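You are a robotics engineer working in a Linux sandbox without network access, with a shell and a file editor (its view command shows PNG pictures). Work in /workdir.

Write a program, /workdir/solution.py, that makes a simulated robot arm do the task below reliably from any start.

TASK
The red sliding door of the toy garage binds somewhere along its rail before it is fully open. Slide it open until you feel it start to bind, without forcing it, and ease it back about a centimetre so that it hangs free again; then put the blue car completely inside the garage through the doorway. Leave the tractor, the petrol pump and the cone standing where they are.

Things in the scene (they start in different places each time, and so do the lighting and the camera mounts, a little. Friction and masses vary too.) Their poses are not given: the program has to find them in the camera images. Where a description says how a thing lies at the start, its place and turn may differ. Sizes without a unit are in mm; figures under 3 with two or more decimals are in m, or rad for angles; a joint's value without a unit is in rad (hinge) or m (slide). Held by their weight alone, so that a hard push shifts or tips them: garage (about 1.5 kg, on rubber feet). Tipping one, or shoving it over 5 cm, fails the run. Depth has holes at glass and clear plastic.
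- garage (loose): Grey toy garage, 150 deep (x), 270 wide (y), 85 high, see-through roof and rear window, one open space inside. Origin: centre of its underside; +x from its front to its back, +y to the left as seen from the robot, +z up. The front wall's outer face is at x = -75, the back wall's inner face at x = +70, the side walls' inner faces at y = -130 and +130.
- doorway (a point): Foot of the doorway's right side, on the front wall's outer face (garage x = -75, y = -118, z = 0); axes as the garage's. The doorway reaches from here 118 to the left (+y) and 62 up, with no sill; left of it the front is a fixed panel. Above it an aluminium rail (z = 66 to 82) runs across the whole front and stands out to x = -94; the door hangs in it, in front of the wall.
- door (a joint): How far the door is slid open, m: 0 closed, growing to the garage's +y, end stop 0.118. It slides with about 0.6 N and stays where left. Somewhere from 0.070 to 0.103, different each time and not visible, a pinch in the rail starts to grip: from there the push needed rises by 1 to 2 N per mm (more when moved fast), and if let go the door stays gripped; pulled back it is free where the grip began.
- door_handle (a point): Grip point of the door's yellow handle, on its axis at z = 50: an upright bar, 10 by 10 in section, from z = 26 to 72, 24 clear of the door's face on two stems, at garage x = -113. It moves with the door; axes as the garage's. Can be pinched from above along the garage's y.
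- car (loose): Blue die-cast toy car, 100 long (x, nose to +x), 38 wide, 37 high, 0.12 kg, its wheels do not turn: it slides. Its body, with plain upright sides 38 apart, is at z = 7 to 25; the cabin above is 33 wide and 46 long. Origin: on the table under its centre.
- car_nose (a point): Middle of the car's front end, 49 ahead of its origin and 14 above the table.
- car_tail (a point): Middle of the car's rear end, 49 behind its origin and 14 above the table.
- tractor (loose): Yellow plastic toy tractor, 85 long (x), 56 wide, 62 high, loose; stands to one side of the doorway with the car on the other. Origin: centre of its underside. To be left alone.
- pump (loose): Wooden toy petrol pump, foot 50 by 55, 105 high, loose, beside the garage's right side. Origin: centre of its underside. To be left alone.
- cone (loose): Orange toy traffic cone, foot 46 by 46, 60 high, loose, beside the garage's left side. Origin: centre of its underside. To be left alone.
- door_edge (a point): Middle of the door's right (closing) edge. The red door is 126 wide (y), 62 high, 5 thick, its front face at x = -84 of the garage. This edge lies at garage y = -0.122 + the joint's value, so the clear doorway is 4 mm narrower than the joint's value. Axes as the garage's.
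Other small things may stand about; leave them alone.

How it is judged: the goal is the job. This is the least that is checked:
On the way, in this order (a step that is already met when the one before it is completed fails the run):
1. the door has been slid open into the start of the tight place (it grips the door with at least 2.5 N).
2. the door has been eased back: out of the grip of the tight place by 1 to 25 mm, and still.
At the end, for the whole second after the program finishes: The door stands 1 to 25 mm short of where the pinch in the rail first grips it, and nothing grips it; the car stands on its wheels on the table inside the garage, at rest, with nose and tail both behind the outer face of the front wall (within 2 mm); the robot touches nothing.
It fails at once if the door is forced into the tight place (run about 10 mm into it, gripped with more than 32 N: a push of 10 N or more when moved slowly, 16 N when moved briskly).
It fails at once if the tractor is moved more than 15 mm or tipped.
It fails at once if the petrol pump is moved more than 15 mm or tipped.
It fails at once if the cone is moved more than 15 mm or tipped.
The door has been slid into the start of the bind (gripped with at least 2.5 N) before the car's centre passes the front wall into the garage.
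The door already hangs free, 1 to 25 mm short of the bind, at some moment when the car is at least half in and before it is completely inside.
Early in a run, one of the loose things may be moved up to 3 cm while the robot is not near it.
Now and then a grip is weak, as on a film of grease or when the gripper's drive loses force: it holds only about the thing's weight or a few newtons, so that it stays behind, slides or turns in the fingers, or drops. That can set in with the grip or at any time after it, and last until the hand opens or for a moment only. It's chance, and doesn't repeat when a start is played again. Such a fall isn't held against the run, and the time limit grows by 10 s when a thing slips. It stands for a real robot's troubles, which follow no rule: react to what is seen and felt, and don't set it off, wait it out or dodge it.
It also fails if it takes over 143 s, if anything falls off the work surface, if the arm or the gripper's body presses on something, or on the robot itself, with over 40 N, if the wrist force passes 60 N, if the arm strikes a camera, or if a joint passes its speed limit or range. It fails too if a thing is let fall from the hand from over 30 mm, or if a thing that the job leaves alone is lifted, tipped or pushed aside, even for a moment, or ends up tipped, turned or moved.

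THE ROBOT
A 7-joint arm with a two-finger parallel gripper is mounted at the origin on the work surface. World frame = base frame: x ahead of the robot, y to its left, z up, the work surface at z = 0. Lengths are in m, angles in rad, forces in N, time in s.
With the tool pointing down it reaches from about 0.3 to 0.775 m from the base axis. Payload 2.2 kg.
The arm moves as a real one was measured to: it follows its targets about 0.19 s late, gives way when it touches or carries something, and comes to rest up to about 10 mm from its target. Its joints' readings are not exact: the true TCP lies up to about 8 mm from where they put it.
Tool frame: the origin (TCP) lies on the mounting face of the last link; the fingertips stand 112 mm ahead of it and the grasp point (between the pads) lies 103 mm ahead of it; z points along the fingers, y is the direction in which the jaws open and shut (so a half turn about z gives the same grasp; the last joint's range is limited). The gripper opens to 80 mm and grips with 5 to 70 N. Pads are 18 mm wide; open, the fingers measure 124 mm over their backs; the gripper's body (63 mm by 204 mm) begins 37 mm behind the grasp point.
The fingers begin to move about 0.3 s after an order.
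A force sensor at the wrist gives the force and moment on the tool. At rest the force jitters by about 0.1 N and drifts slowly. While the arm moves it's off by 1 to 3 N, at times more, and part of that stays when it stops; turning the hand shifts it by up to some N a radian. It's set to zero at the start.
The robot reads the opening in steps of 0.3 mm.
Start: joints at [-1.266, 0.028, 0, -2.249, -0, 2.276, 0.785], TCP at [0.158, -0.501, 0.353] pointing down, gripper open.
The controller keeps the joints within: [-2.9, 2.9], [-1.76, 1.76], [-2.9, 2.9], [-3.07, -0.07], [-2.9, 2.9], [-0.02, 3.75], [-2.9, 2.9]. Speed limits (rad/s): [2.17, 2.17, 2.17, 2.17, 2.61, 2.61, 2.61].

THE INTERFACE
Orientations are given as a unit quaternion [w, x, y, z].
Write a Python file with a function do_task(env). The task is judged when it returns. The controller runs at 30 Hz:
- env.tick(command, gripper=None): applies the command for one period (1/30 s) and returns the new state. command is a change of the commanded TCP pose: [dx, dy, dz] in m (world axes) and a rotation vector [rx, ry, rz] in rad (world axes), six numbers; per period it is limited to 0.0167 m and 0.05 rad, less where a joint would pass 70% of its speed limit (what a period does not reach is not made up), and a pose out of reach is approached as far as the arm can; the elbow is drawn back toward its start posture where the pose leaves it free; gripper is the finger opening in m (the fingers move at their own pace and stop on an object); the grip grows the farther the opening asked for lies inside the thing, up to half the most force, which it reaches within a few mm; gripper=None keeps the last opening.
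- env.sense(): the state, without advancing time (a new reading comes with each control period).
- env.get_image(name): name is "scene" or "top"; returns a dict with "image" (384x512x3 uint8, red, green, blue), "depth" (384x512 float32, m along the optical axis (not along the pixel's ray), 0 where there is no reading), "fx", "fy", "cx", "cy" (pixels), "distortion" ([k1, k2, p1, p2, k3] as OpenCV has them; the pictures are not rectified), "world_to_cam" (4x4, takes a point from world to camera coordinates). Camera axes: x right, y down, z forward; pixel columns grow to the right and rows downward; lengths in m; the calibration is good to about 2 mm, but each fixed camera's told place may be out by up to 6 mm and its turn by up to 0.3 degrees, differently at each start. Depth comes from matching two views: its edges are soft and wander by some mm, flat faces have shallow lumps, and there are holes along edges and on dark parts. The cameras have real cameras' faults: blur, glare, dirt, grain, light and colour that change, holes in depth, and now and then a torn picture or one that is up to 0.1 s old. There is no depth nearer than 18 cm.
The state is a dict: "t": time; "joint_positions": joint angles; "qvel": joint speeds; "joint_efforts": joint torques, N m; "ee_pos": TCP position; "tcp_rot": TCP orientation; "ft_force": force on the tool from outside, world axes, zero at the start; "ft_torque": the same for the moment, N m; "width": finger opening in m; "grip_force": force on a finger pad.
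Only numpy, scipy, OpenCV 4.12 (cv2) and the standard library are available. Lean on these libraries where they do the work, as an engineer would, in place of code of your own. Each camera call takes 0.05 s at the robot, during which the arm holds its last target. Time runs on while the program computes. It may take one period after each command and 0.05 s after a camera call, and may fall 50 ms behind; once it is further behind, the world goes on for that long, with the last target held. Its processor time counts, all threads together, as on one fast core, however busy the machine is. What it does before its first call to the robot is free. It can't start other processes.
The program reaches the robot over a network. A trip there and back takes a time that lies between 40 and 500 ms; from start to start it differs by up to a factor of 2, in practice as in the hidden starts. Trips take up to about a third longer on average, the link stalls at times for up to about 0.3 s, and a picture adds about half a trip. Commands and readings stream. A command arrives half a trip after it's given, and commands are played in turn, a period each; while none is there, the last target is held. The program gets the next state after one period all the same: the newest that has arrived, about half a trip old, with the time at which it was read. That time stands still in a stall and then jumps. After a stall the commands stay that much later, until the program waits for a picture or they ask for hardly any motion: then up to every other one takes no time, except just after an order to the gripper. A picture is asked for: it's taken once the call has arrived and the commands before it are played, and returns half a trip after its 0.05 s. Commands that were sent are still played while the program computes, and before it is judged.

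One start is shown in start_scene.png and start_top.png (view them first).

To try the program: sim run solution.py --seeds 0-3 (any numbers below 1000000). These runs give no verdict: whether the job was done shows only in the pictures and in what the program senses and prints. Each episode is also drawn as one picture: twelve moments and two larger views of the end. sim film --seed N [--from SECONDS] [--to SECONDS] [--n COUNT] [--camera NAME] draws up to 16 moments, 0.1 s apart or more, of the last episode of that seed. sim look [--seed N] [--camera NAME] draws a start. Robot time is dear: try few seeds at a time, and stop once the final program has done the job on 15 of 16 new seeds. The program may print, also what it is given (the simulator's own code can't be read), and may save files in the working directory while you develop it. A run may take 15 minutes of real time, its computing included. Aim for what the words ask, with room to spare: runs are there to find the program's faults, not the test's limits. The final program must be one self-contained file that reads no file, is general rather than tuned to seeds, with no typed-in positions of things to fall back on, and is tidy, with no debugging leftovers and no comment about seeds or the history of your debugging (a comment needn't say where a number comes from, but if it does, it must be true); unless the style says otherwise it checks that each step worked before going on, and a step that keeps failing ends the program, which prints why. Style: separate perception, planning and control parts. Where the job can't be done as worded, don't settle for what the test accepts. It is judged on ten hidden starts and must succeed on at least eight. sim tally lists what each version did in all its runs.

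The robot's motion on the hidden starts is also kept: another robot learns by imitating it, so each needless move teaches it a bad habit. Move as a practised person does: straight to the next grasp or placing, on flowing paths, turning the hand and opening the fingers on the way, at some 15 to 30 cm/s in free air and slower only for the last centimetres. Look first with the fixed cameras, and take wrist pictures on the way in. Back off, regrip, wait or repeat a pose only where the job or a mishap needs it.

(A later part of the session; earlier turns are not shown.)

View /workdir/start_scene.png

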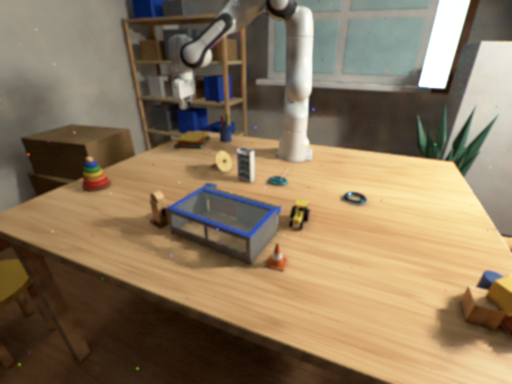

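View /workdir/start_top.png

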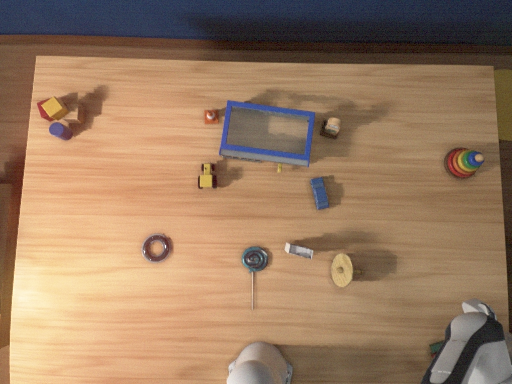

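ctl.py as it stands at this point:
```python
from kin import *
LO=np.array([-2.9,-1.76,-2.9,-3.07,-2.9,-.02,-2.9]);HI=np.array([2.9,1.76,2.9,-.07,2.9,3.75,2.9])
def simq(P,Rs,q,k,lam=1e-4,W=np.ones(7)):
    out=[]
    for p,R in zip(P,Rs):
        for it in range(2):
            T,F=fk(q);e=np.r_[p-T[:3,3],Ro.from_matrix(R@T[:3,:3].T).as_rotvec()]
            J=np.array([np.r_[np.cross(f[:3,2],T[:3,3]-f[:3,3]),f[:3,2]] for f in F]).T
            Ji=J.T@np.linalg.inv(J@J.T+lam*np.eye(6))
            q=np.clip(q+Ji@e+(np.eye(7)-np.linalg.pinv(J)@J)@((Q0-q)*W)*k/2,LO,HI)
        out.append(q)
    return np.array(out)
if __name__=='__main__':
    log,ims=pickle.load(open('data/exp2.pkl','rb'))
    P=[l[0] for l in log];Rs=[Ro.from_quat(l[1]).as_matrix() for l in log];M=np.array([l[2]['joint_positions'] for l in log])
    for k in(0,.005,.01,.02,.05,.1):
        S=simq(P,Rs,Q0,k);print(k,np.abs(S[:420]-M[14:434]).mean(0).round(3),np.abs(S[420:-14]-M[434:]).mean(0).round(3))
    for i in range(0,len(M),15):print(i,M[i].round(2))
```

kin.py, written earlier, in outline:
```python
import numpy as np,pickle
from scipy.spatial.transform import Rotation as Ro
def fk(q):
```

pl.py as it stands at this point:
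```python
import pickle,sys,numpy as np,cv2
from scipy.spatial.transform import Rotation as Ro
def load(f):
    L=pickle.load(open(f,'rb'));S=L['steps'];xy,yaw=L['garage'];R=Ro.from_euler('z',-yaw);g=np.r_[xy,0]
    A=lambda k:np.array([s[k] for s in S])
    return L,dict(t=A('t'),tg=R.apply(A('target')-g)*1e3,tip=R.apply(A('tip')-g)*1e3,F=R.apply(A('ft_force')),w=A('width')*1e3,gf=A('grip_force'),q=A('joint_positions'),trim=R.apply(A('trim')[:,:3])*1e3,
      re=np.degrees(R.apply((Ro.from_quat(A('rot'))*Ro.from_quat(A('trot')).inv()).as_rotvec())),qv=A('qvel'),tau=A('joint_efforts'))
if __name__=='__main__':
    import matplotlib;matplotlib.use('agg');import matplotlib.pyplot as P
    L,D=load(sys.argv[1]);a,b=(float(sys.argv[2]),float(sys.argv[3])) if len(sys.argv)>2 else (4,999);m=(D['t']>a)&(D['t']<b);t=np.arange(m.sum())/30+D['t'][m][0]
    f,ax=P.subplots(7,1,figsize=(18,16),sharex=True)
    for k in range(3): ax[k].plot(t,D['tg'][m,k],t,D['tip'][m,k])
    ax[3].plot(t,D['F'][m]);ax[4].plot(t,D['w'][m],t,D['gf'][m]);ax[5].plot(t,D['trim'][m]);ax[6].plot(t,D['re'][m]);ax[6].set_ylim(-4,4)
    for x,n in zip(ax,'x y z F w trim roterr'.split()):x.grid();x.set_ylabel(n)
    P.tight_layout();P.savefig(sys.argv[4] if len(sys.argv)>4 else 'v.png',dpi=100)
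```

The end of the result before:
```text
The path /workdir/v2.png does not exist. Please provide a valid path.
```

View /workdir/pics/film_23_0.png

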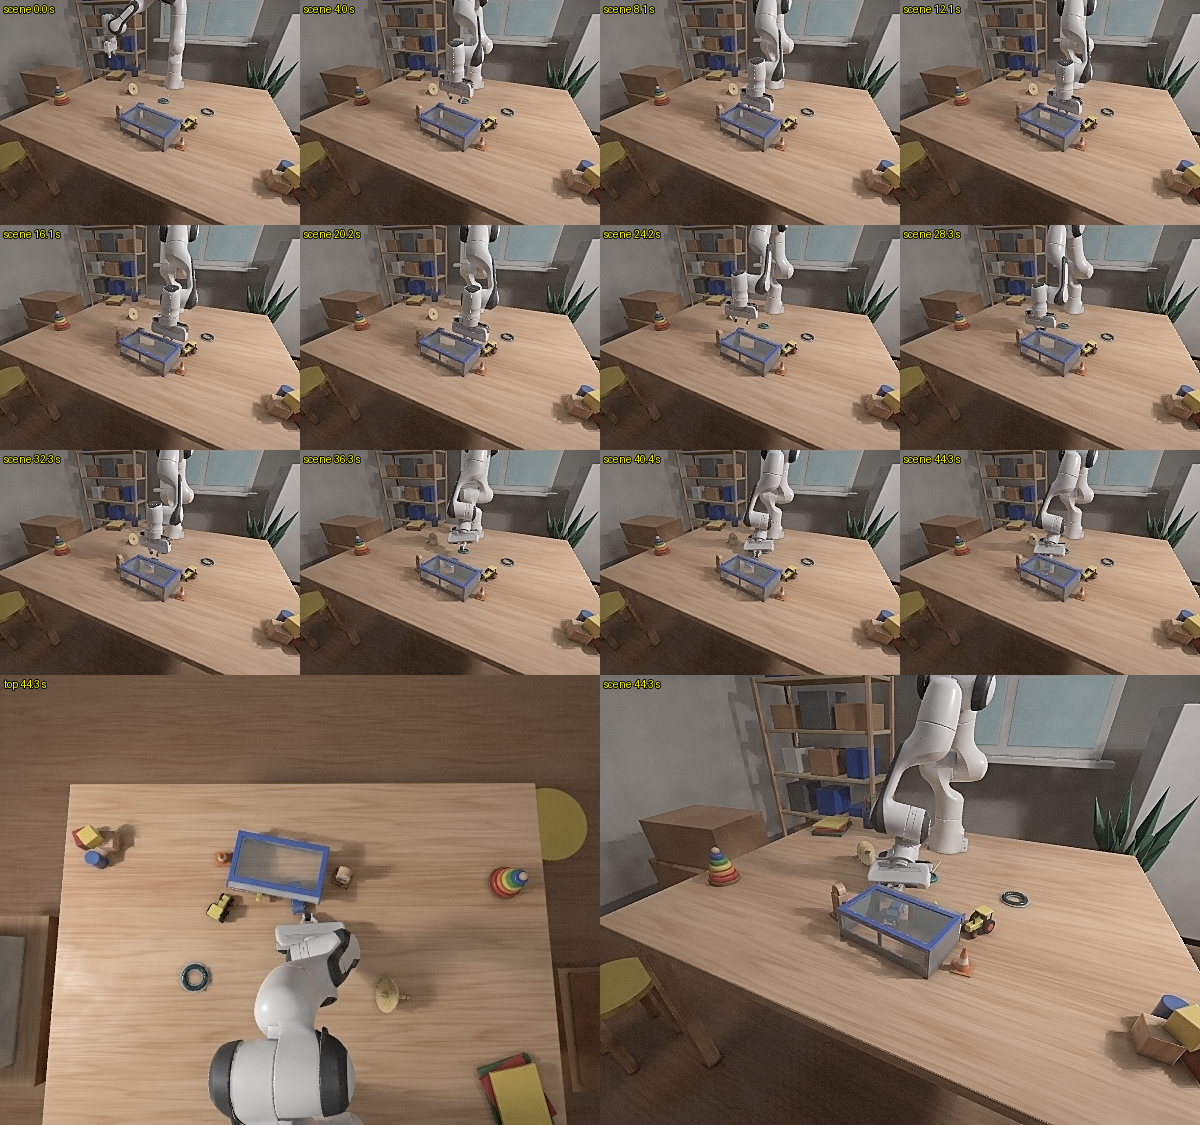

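```bash
cd /workdir; python3 - <<'E'
s=open('pl.py').read()
s=s[:s.index("if __name__")]+'''
def panel(t,Y,name,W=1800,H=210,lim=None):
    im=np.full((H,W,3),255,'u1');lo,hi=lim or (Y.min(),Y.max()+1e-6);pad=(hi-lo)*.04;lo-=pad;hi+=pad
    X=lambda v:(50+(v-t[0])/(t[-1]-t[0])*(W-60));V=lambda v:H-(v-lo)/(hi-lo)*H
    st=min(x for x in(.1,.2,.5,1,2,5,10,20,50,100) if (hi-lo)/x<9)
    for v in np.arange(np.ceil(lo/st)*st,hi,st): cv2.line(im,(50,int(V(v))),(W,int(V(v))),(220,)*3);cv2.putText(im,'%g'%round(v,2),(2,int(V(v))+4),0,.4,(0,0,0))
    for v in range(int(t[0])+1,int(t[-1])+1): cv2.line(im,(int(X(v)),0),(int(X(v)),H),(220,)*3);cv2.putText(im,str(v),(int(X(v)),H-3),0,.4,(0,0,0))
    for y,c in zip(Y.T,[(0,0,255),(0,150,0),(255,0,0),(0,0,0),(200,0,200),(0,160,200),(200,200,0)]): cv2.polylines(im,[np.c_[X(t),V(y)].astype('i4')],False,c,1,cv2.LINE_AA)
    cv2.putText(im,name,(60,15),0,.6,(0,0,0));im[-1]=0;return im
if __name__=='__main__':
    L,D=load(sys.argv[1]);a,b=float(sys.argv[2]),float(sys.argv[3]);m=(D['t']>a)&(D['t']<b);t=D['t'][m]
    P=[panel(t,np.c_[D['tg'][m,k],D['tip'][m,k]],'xyz'[k]) for k in range(3)]+[panel(t,D['F'][m],'F',H=300),panel(t,np.c_[D['w'],D['gf']][m],'w'),panel(t,D['trim'][m],'trim'),panel(t,D['re'][m],'rot',lim=(-3,3))]
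    cv2.imwrite(sys.argv[4],np.vstack(P))
'''
open('pl.py','w').write(s)
E
python3 pl.py data/r_214677991.pkl 4 22 v.png; python3 pl.py data/r_214677991.pkl 22 99 v2.png;python3 pl.py data/r_214722007.pkl 4 99 v3.png
```

View /workdir/v.png

View /workdir/v2.png

View /workdir/v3.png

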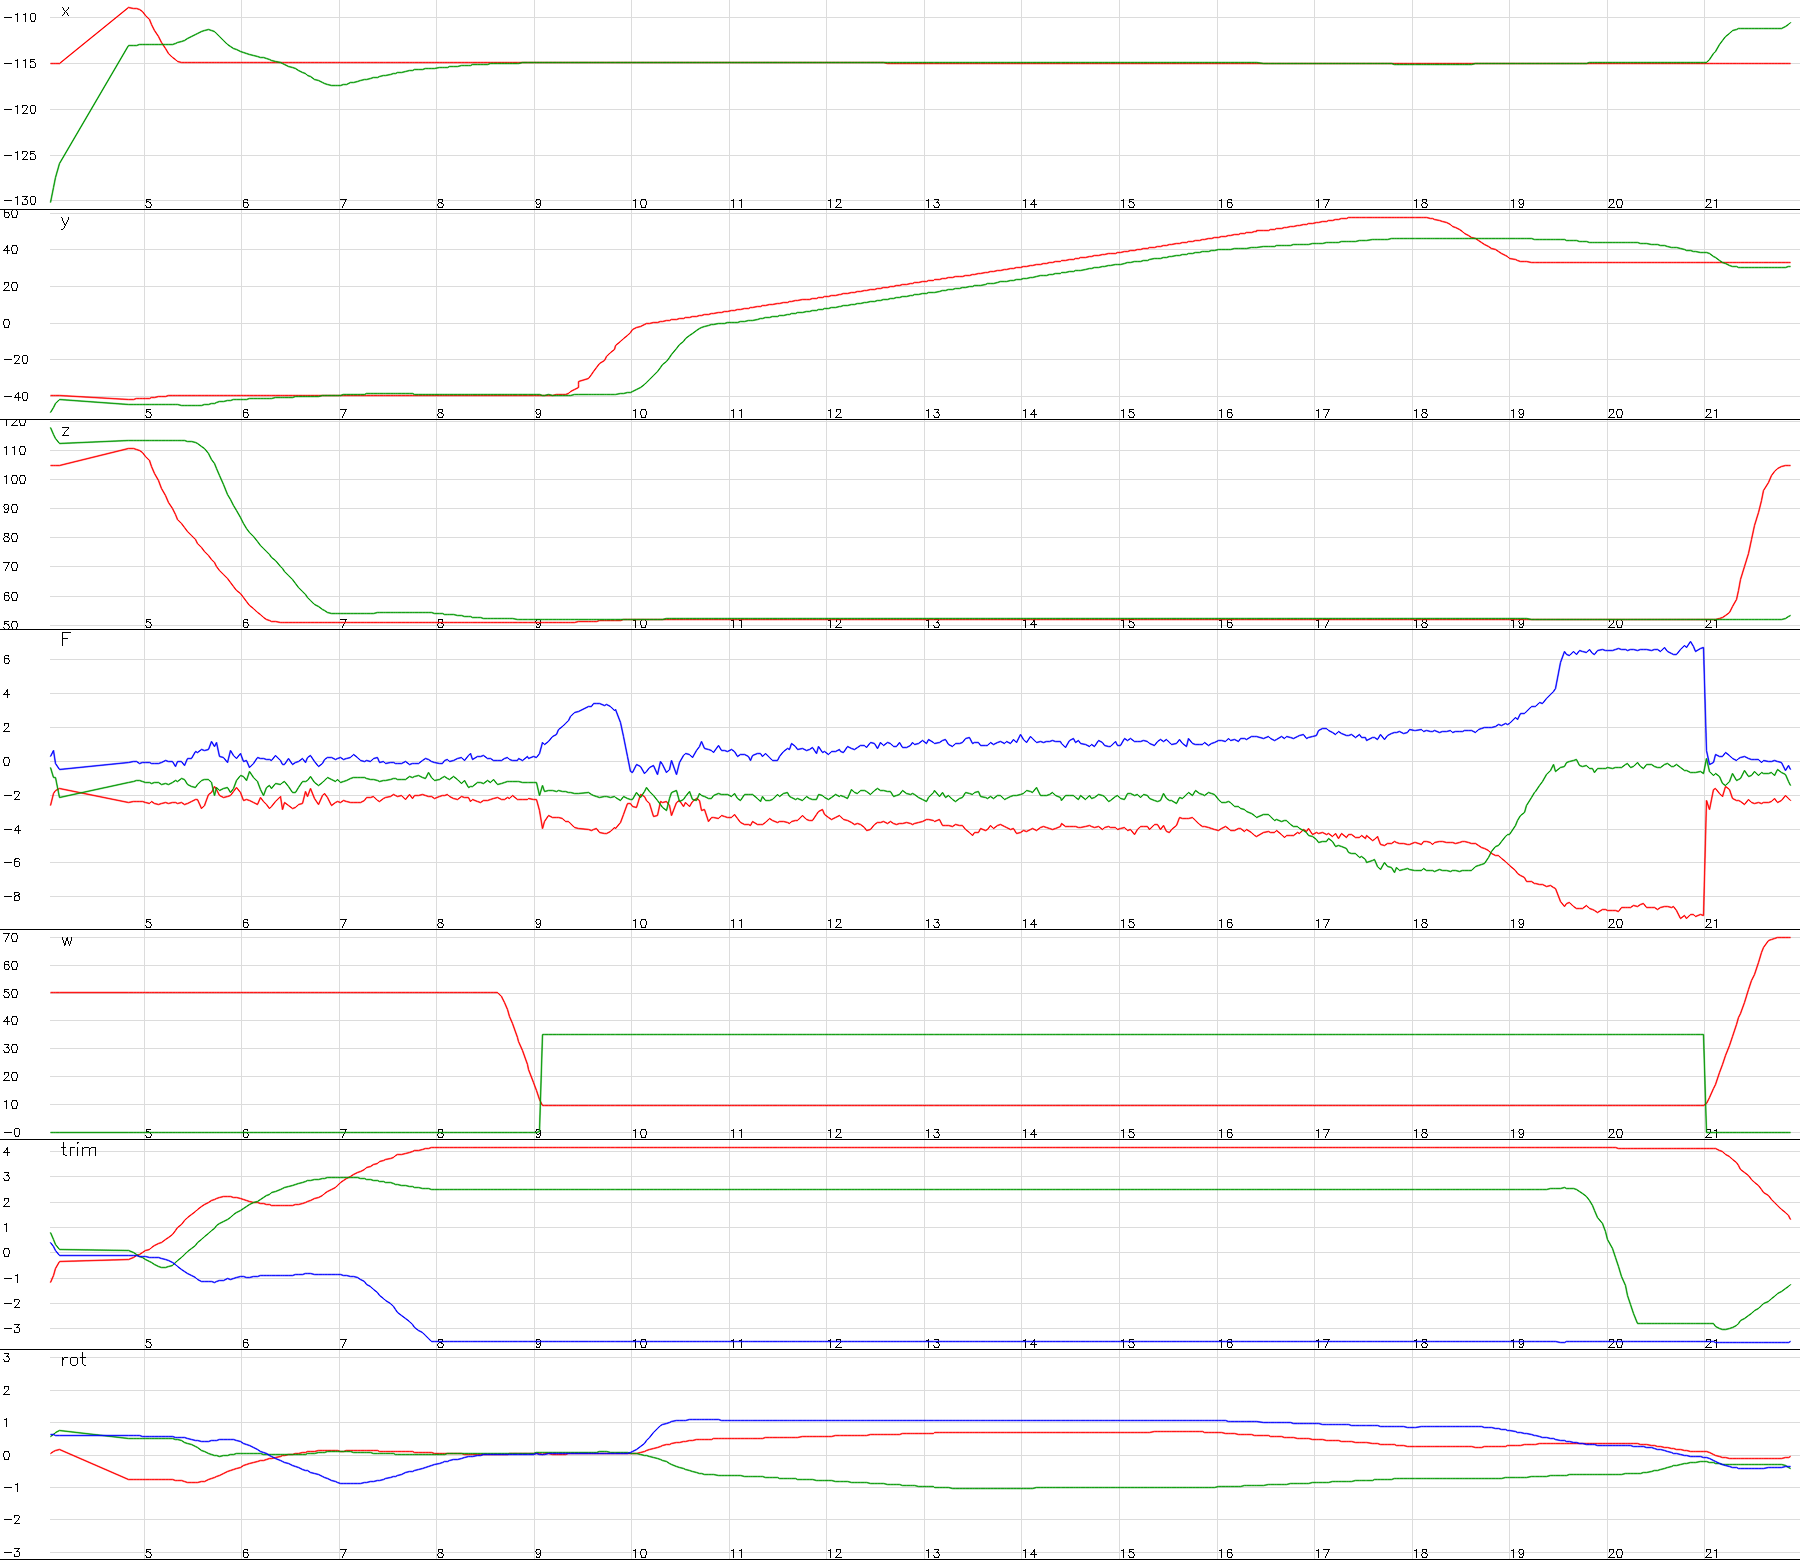

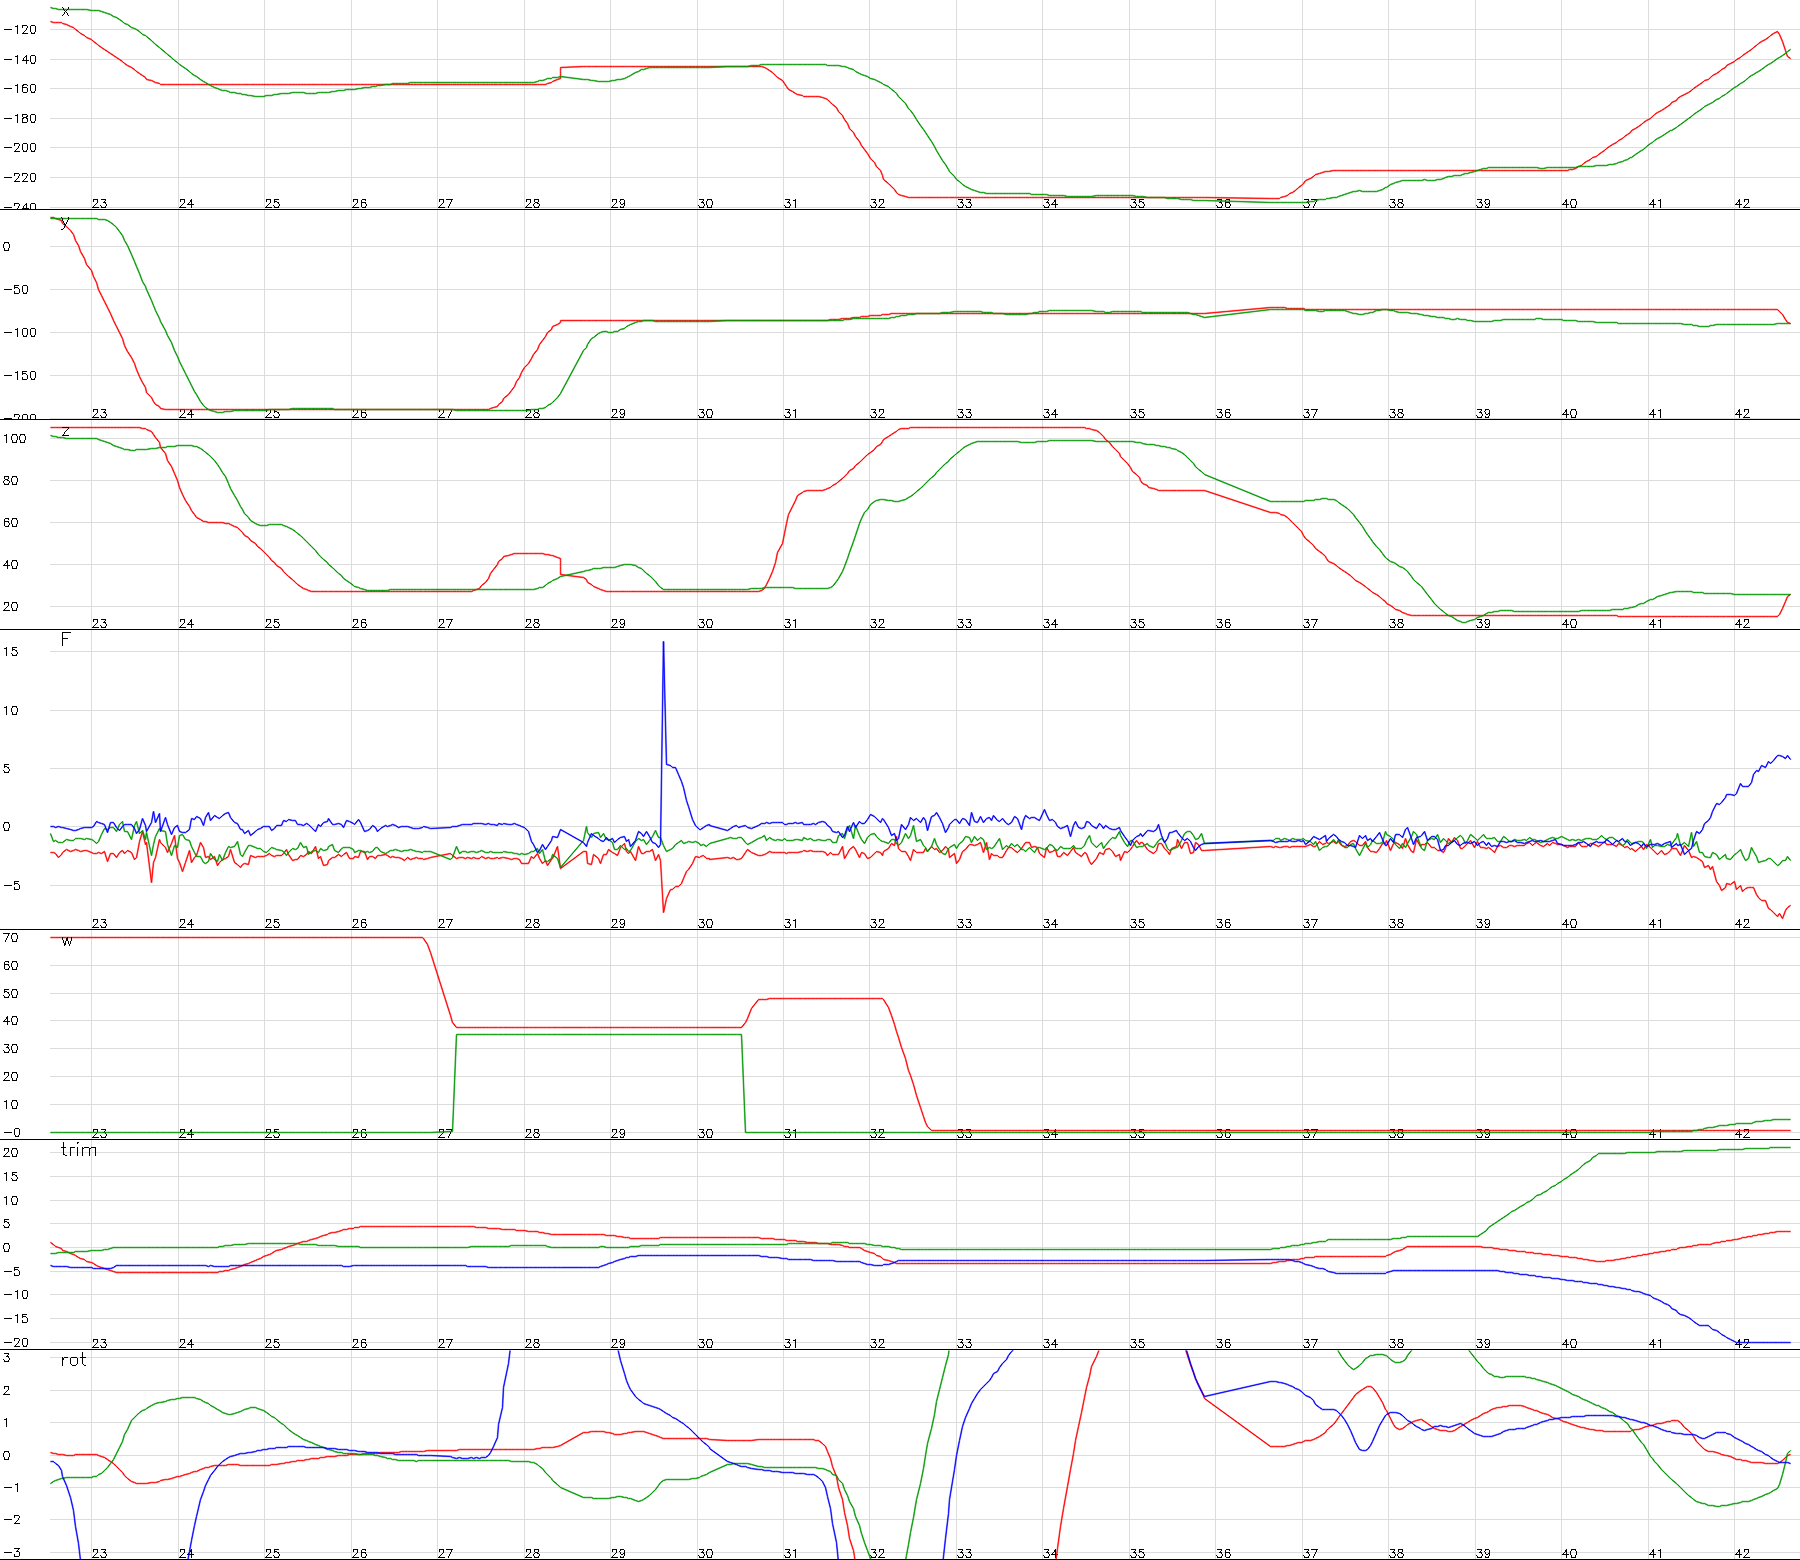

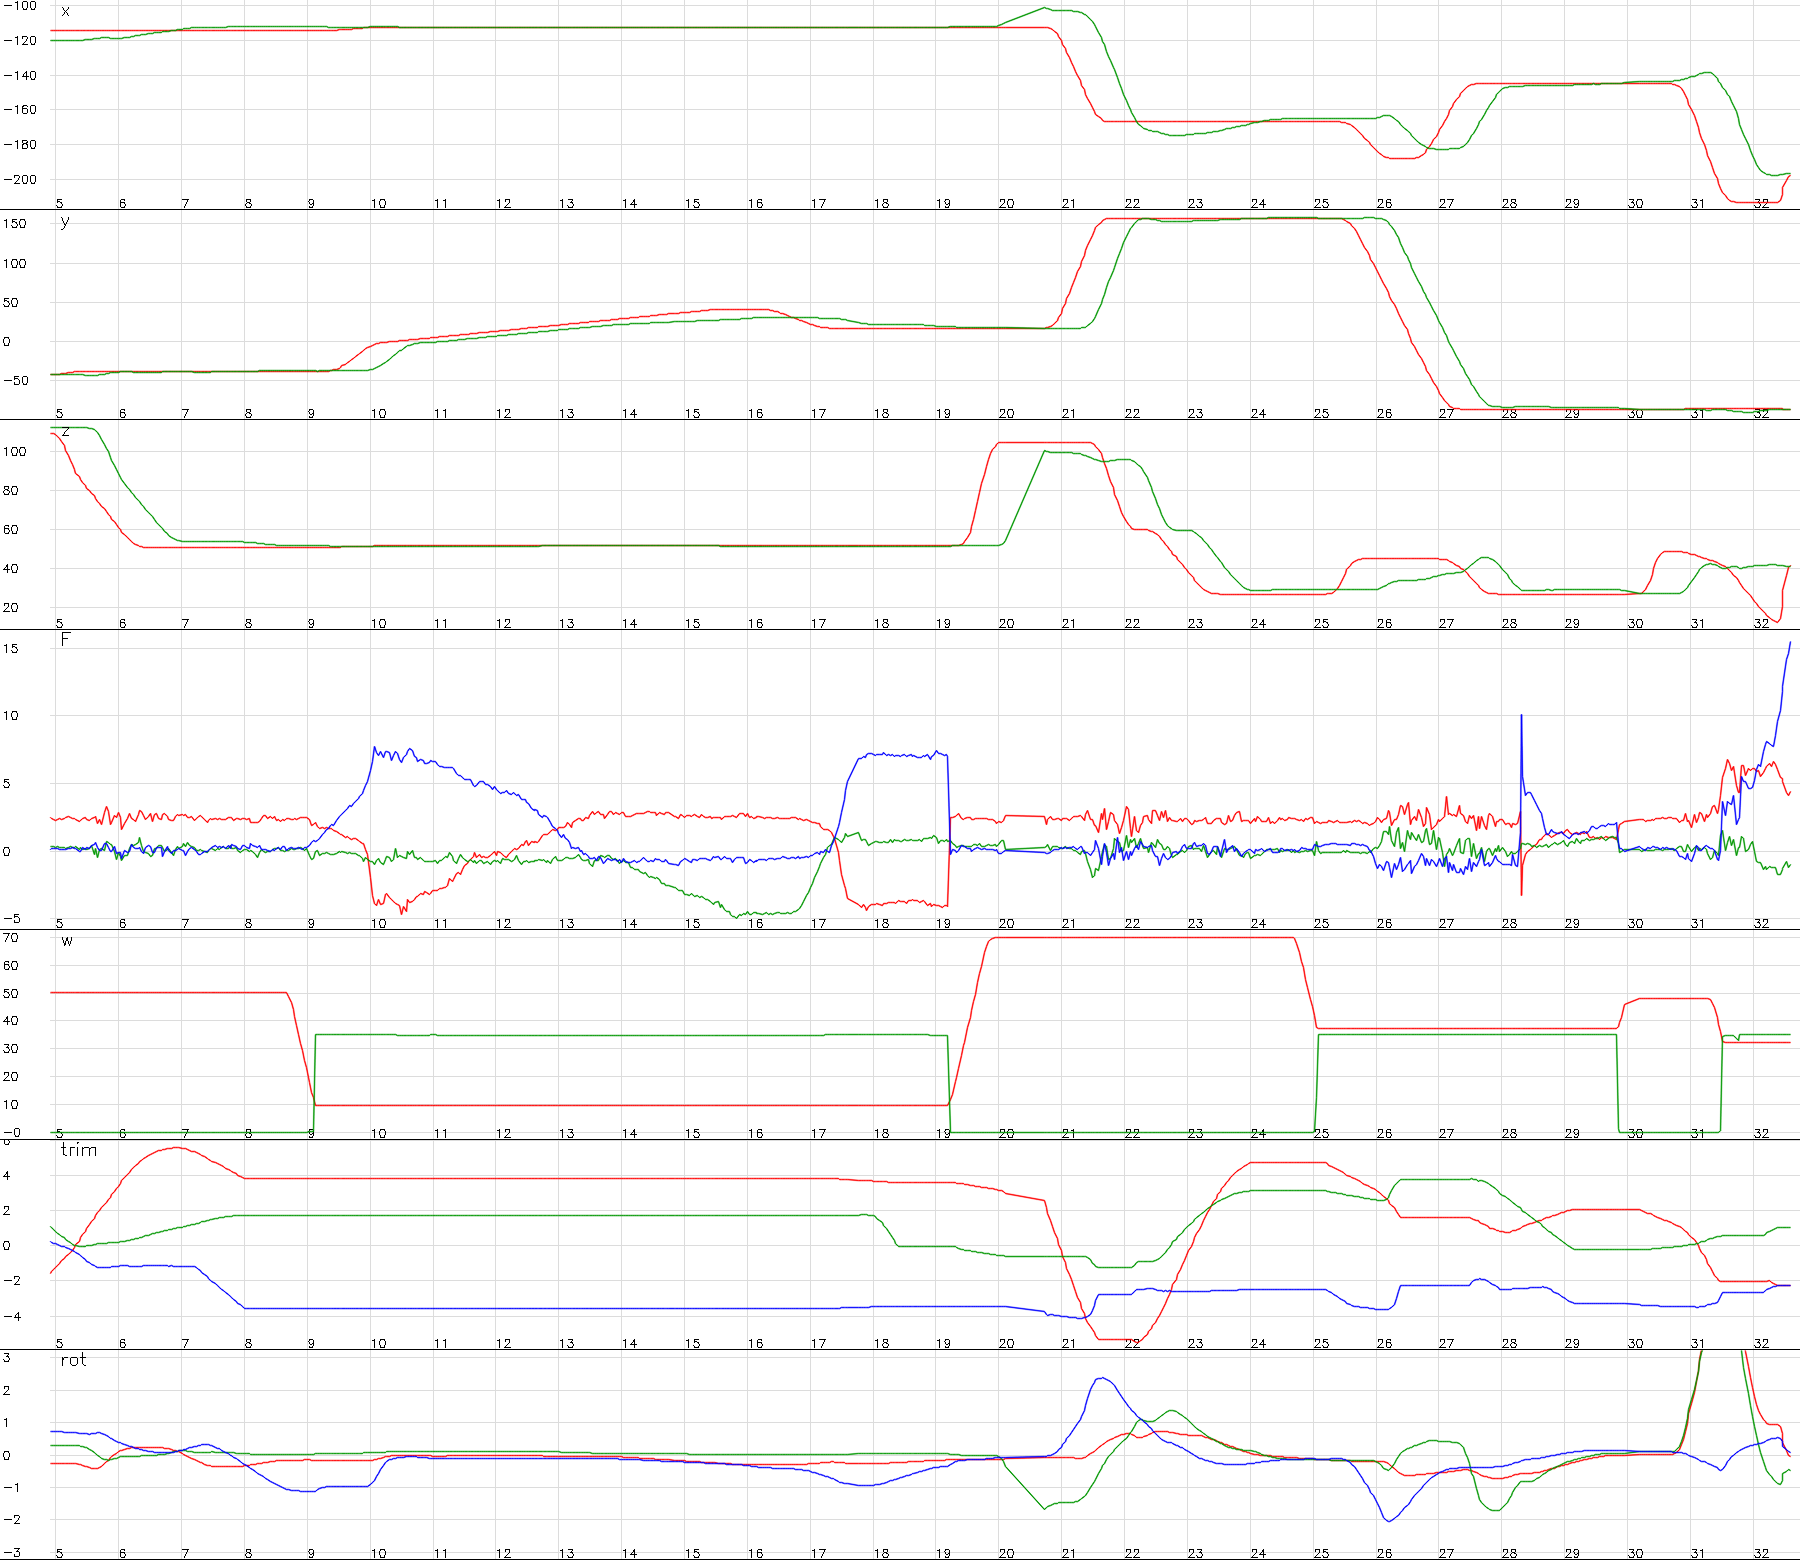

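```bash
cd /workdir; cat > fit.py <<'E'
from pl import *
import ctl,sys
from kin import fk
np.set_printoptions(precision=4,suppress=True,linewidth=200)
L,D=load('data/r_214677991.pkl')
for i in range(len(D['t'])):
    if D['t'][i]>33 and i%10==0: print(round(D['t'][i],1),D['q'][i].round(2))
log,ims=pickle.load(open('data/exp2.pkl','rb'))
P=[l[0] for l in log][:480];Rs=[Ro.from_quat(l[1]).as_matrix() for l in log][:480];M=np.array([l[2]['joint_positions'] for l in log])[:480]
# commanded joints: follow the commanded pose, but take the elbow from the measurement
def solve(p,R,q,q3):
    q=q.copy();q[2]=q3;I=[0,1,3,4,5,6]
    for it in range(6):
        T,F=fk(q);e=np.r_[p-T[:3,3],Ro.from_matrix(R@T[:3,:3].T).as_rotvec()]
        J=np.array([np.r_[np.cross(f[:3,2],T[:3,3]-f[:3,3]),f[:3,2]] for f in F]).T
        q[I]+=np.linalg.lstsq(J[:,I],e)[0]
    return q
L,D=load('data/r_214722007.pkl');S=L['steps']
off=np.zeros((len(S),3))
for i,s in enumerate(S): off[i]=s['tip']-s['ee_pos']-Ro.from_quat(s['rot']).apply([0,0,.112])
Rc=[Ro.from_rotvec(s['trim'][3:])*Ro.from_quat(s['trot']) for s in S]
Pc=[s['target']-o+s['trim'][:3]-R.apply([0,0,.112]) for s,o,R in zip(S,off,Rc)]
C=ctl.simq(Pc,[R.as_matrix() for R in Rc],ctl.Q0,.02,W=np.eye(7)[2]);t=np.arange(len(S))/30
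cv2.imwrite('v.png',np.vstack([panel(t[130:],np.c_[C[130:,j],D['q'][130:,j]],'q%d'%(j+1),H=230) for j in range(7)]))
E
python3 fit.py
```

View /workdir/v.png

```text
33.2 [-0.09  0.14  0.15 -2.59  0.45  2.64  0.37]
33.6 [-0.13  0.14  0.18 -2.6   0.74  2.63  0.09]
33.9 [-0.16  0.13  0.19 -2.61  1.02  2.63 -0.18]
34.2 [-0.17  0.12  0.21 -2.63  1.37  2.65 -0.51]
34.6 [-0.17  0.12  0.21 -2.65  1.7   2.65 -0.83]
34.9 [-0.14  0.12  0.2  -2.66  2.05  2.68 -1.17]
35.2 [-0.09  0.11  0.16 -2.67  2.38  2.67 -1.5 ]
35.6 [-0.04  0.12  0.1  -2.71  2.7   2.6  -1.83]
36.6 [ 0.57  0.18 -0.47 -2.74  2.88  2.48 -1.94]
37.0 [ 0.57  0.18 -0.47 -2.74  2.88  2.48 -1.94]
37.3 [ 0.64  0.18 -0.53 -2.74  2.88  2.47 -1.93]
37.6 [ 0.84  0.27 -0.71 -2.74  2.88  2.39 -1.84]
38.0 [ 1.11  0.46 -0.89 -2.72  2.88  2.3  -1.64]
38.3 [ 1.04  0.49 -0.83 -2.7   2.88  2.29 -1.65]
38.6 [ 0.83  0.48 -0.67 -2.68  2.88  2.28 -1.73]
39.0 [ 0.6   0.45 -0.5  -2.66  2.88  2.28 -1.84]
39.3 [ 0.54  0.42 -0.45 -2.66  2.88  2.28 -1.87]
39.6 [ 0.54  0.42 -0.45 -2.66  2.88  2.28 -1.87]
40.0 [ 0.5   0.42 -0.42 -2.66  2.88  2.28 -1.9 ]
40.3 [ 0.41  0.4  -0.35 -2.66  2.88  2.28 -1.95]
40.6 [ 0.29  0.39 -0.26 -2.66  2.88  2.28 -2.  ]
40.9 [ 0.23  0.39 -0.21 -2.64  2.88  2.28 -2.03]
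41.3 [ 0.21  0.39 -0.2  -2.62  2.88  2.28 -2.03]
41.6 [ 0.27  0.42 -0.26 -2.58  2.88  2.28 -2.02]
42.0 [ 0.32  0.44 -0.3  -2.54  2.88  2.29 -1.99]
42.3 [ 0.32  0.46 -0.31 -2.5   2.88  2.32 -1.98]
42.6 [ 0.32  0.48 -0.31 -2.46  2.88  2.35 -1.97]
```

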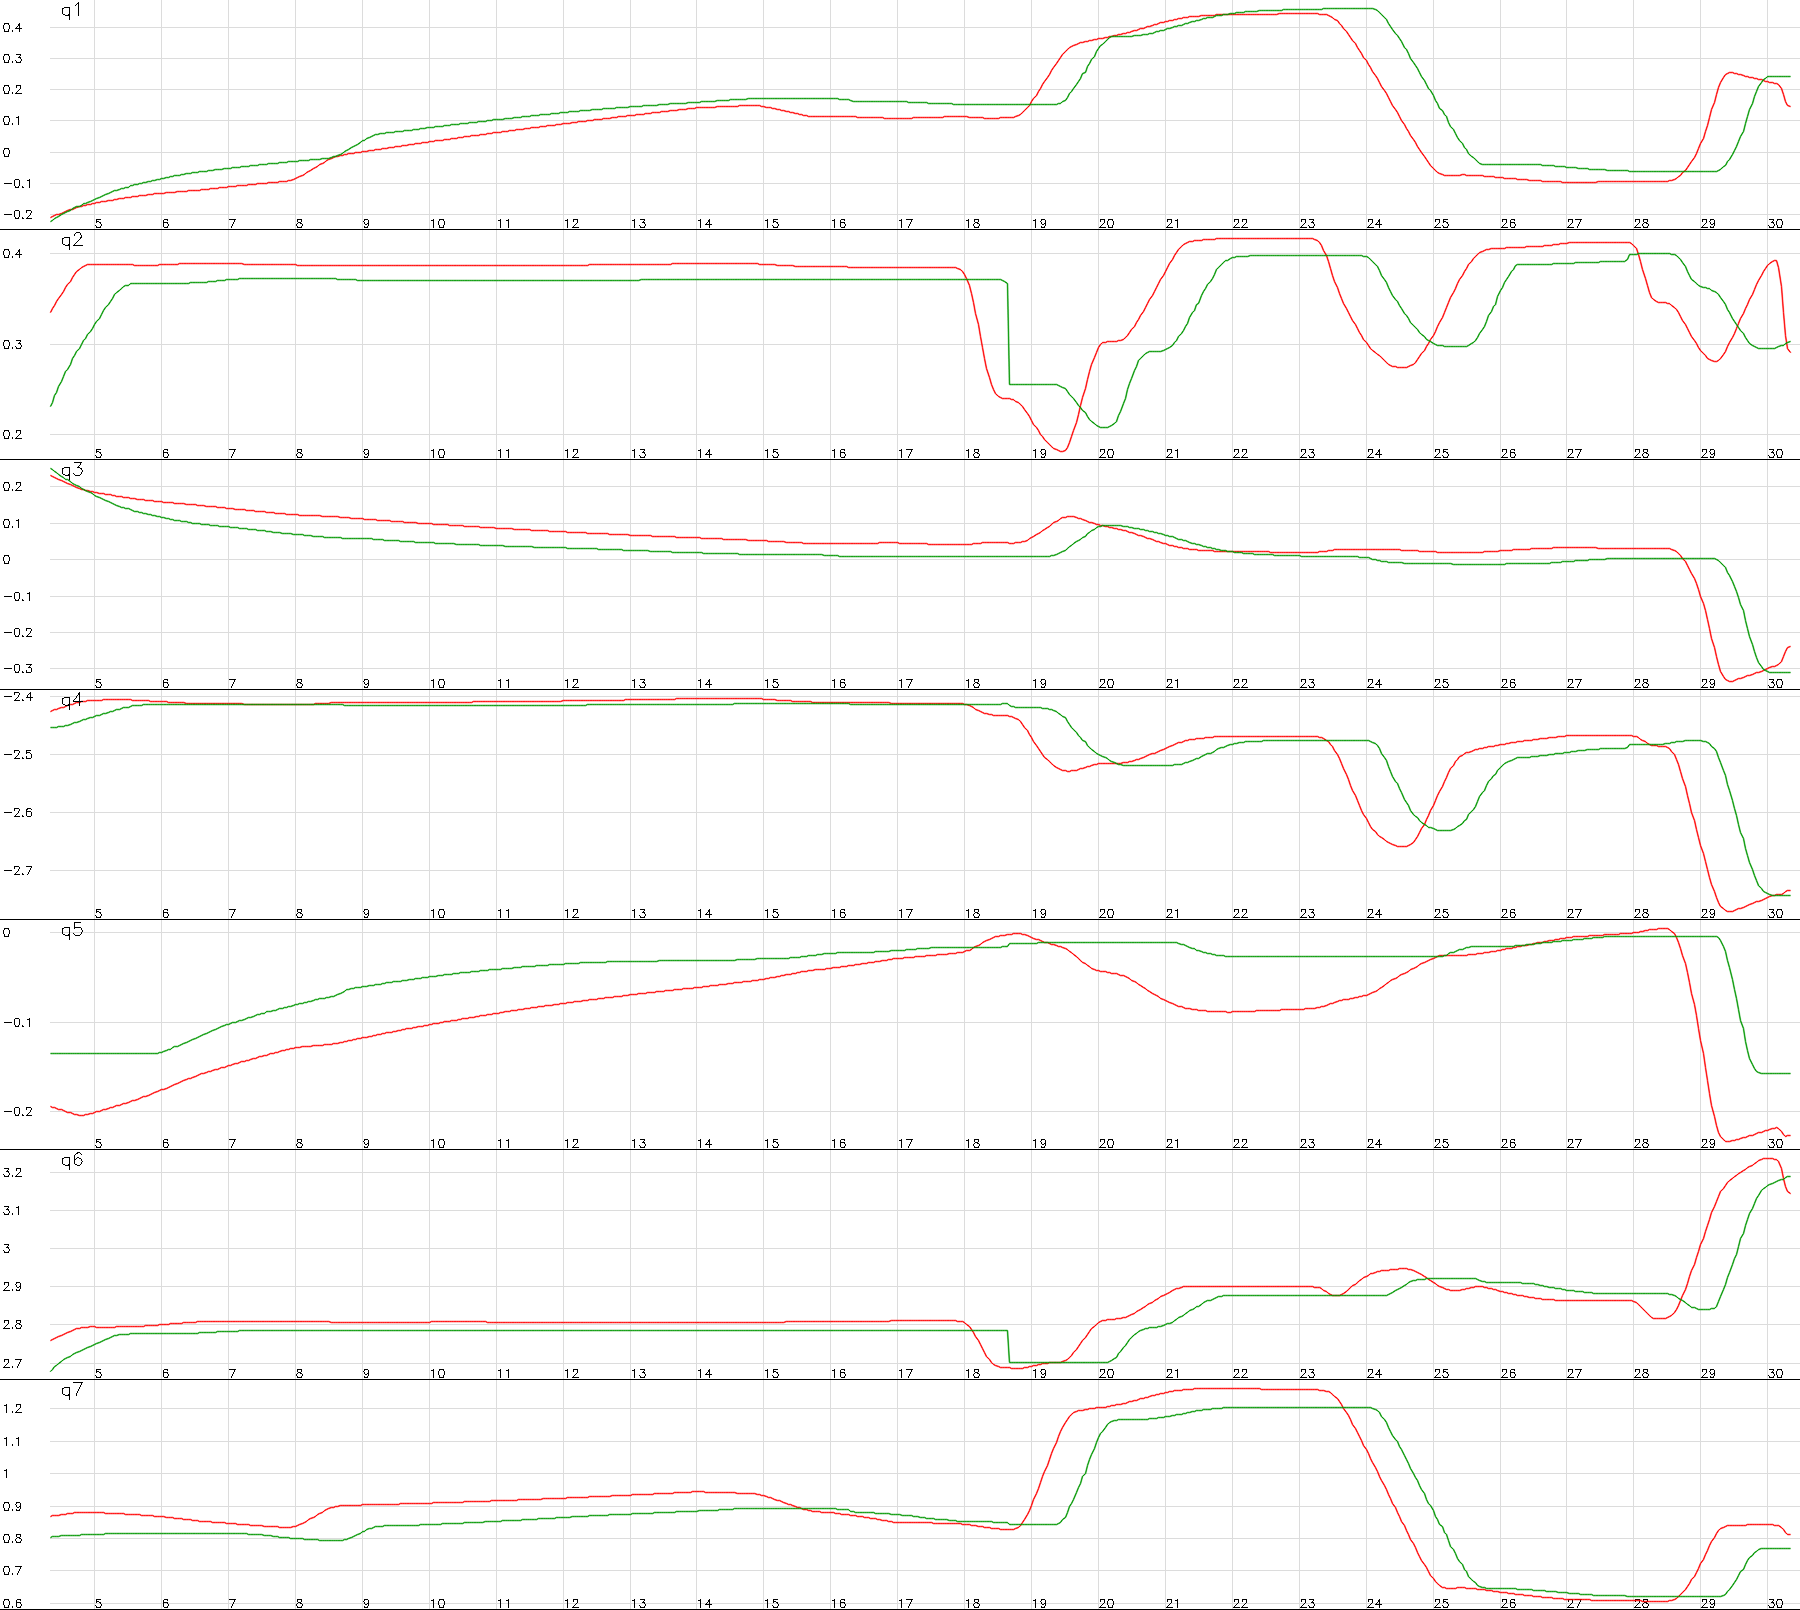

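```bash
cd /workdir; cat > fit2.py <<'E'
from pl import *
import ctl,sys
from kin import fk
from scipy.optimize import least_squares,fsolve
np.set_printoptions(precision=4,suppress=True,linewidth=200)
for f,n in(('data/r_214677991.pkl',1000),('data/r_214722007.pkl',880)):
    L,D=load(f);S=L['steps'][:n]
    off=np.array([s['tip']-s['ee_pos']-Ro.from_quat(s['rot']).apply([0,0,.112]) for s in S])
    Rc=[Ro.from_rotvec(s['trim'][3:])*Ro.from_quat(s['trot']) for s in S]
    Pc=np.array([s['target']-o+s['trim'][:3]-R.apply([0,0,.112]) for s,o,R in zip(S,off,Rc)]);Rc=Ro.concatenate(Rc)
    F=np.linalg.norm(D['F']-D['F'][125],axis=1)
    pics=[p[3] for p in L['pics']]
    for lag in(14,16,18,20):
        A=[];B=[];sg=np.zeros(7)
        for i in range(lag+1,len(S)):
            s=S[i];v=s['qvel'];sg=np.where(abs(v)>.006,np.sign(v),sg)
            if F[i]>3 or s['grip_force']>1 or any(0<=i-p<25 for p in pics) or S[i]['t']==S[i-1]['t']:continue
            T,Fr=fk(s['joint_positions']);J=np.array([np.r_[np.cross(f[:3,2],T[:3,3]-f[:3,3]),f[:3,2]] for f in Fr]).T
            e=np.r_[Pc[i-lag]-T[:3,3],(Rc[i-lag]*Ro.from_matrix(T[:3,:3]).inv()).as_rotvec()];w=np.array([1,1,1,.2,.2,.2])
            A.append(np.c_[J*sg,J*v,J[:,[1,3]]]*w[:,None]);B.append(e*w)
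        A=np.vstack(A);B=np.hstack(B);c=least_squares(lambda c:A@c-B,np.zeros(16),loss='cauchy',f_scale=.001).x
        print(lag,c[:7],c[7:14].round(2),c[14:],np.median(abs(A@c-B)),np.median(abs(B)))
for q5 in (2.7,2.8):
  for z in(.014,.075):
    print('q5',q5,'z',z)
    for r in(.40,.45,.5,.55,.6,.65):
        row=[]
        for th in(42,48,55,62):
            def g(x):
                T,_=fk([0,x[0],0,x[1],q5,x[2],0]);tip=T[:3,3]+.112*T[:3,2];return [np.hypot(*tip[:2])-r,tip[2]-z,T[2,2]+np.cos(np.radians(th))]
            x=fsolve(g,[.5,-2.4,2.5]);T,_=fk([0,x[0],0,x[1],q5,x[2],0]);tip=T[:3,3]+.112*T[:3,2]
            row.append((round(float(T[:3,2]@np.cross([0,0,1],tip)/r),2),round(float(x[2]),2)))
        print(r,row)
E
python3 fit2.py
```

```text
14 [ 0.0018  0.0071 -0.0001  0.0001  0.0059  0.0217  0.0087] [0.08 0.16 0.1  0.16 0.15 0.12 0.13] [0.0051 0.0037] 0.0011209347995223221 0.0028602371340736544
16 [0.0017 0.0074 0.     0.0002 0.006  0.0219 0.0086] [0.02 0.1  0.03 0.1  0.08 0.06 0.06] [0.0042 0.0027] 0.0010550868393295445 0.0025744658264015103
18 [0.002  0.0085 0.0001 0.0006 0.0048 0.0202 0.0075] [-0.05  0.07 -0.04  0.07  0.12  0.05  0.13] [0.0027 0.0028] 0.0010277278181834658 0.002524864234805472
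20 [0.0023 0.0084 0.0004 0.0009 0.0048 0.019  0.0074] [-0.11  0.   -0.09  0.    0.06 -0.01  0.06] [0.003  0.0036] 0.0010384008239018264 0.0023334895985949074
14 [0.0032 0.0096 0.0006 0.0005 0.0047 0.0227 0.0101] [0.07 0.15 0.09 0.17 0.1  0.14 0.1 ] [0.0055 0.0046] 0.0008191638213775369 0.0024498318238366486
16 [0.0032 0.0099 0.0007 0.0005 0.0054 0.0226 0.0109] [0.01 0.09 0.02 0.1  0.04 0.07 0.03] [0.0051 0.0046] 0.0008229036790728223 0.002415786363472181
18 [0.0033 0.0099 0.0007 0.0005 0.0059 0.0227 0.0116] [-0.06  0.03 -0.04  0.04 -0.03  0.01 -0.04] [0.0051 0.0046] 0.0008198002981175136 0.0024147632559733956
20 [0.0031 0.0084 0.0007 0.0003 0.0047 0.0222 0.0104] [ 0.06 -0.06  0.07 -0.06  0.05 -0.07  0.07] [0.0074 0.0059] 0.0007389970832717644 0.0022894217189758093
q5 2.7 z 0.014
0.4 [(0.21, 2.54), (0.23, 2.38), (0.24, 2.19), (0.25, 1.98)]
0.45 [(0.19, 2.62), (0.22, 2.46), (0.25, 2.27), (0.26, 2.08)]
0.5 [(0.17, 2.7), (0.21, 2.54), (0.24, 2.36), (0.26, 2.17)]
0.55 [(0.15, 2.79), (0.19, 2.63), (0.23, 2.44), (0.26, 2.25)]
0.6 [(0.12, 2.88), (0.17, 2.72), (0.22, 2.53), (0.25, 2.34)]
0.65 [(0.09, 2.99), (0.14, 2.82), (0.19, 2.63), (0.24, 2.44)]
q5 2.7 z 0.075
0.4 [(0.17, 2.7), (0.2, 2.54), (0.23, 2.35), (0.24, 2.15)]
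0.45 [(0.16, 2.76), (0.19, 2.6), (0.23, 2.41), (0.24, 2.22)]
0.5 [(0.14, 2.83), (0.18, 2.67), (0.22, 2.48), (0.25, 2.29)]
0.55 [(0.12, 2.9), (0.16, 2.74), (0.21, 2.55), (0.24, 2.36)]
0.6 [(0.09, 2.99), (0.14, 2.82), (0.19, 2.63), (0.23, 2.44)]
0.65 [(0.06, 3.09), (0.11, 2.91), (0.17, 2.72), (0.22, 2.52)]
q5 2.8 z 0.014
0.4 [(0.16, 2.55), (0.18, 2.38), (0.19, 2.18), (0.19, 1.97)]
0.45 [(0.15, 2.63), (0.17, 2.47), (0.19, 2.27), (0.2, 2.07)]
0.5 [(0.13, 2.71), (0.16, 2.55), (0.19, 2.36), (0.2, 2.16)]
0.55 [(0.12, 2.8), (0.15, 2.64), (0.18, 2.45), (0.2, 2.26)]
0.6 [(0.09, 2.9), (0.13, 2.73), (0.17, 2.54), (0.19, 2.35)]
0.65 [(0.07, 3.0), (0.11, 2.83), (0.15, 2.64), (0.18, 2.45)]
q5 2.8 z 0.075
0.4 [(0.13, 2.71), (0.16, 2.55), (0.18, 2.35), (0.18, 2.15)]
0.45 [(0.12, 2.77), (0.15, 2.61), (0.17, 2.42), (0.19, 2.22)]
0.5 [(0.11, 2.84), (0.14, 2.68), (0.17, 2.49), (0.19, 2.29)]
0.55 [(0.09, 2.91), (0.13, 2.75), (0.16, 2.56), (0.19, 2.37)]
0.6 [(0.07, 3.0), (0.11, 2.84), (0.15, 2.64), (0.18, 2.45)]
0.65 [(0.04, 3.1), (0.09, 2.93), (0.13, 2.73), (0.17, 2.54)]
```

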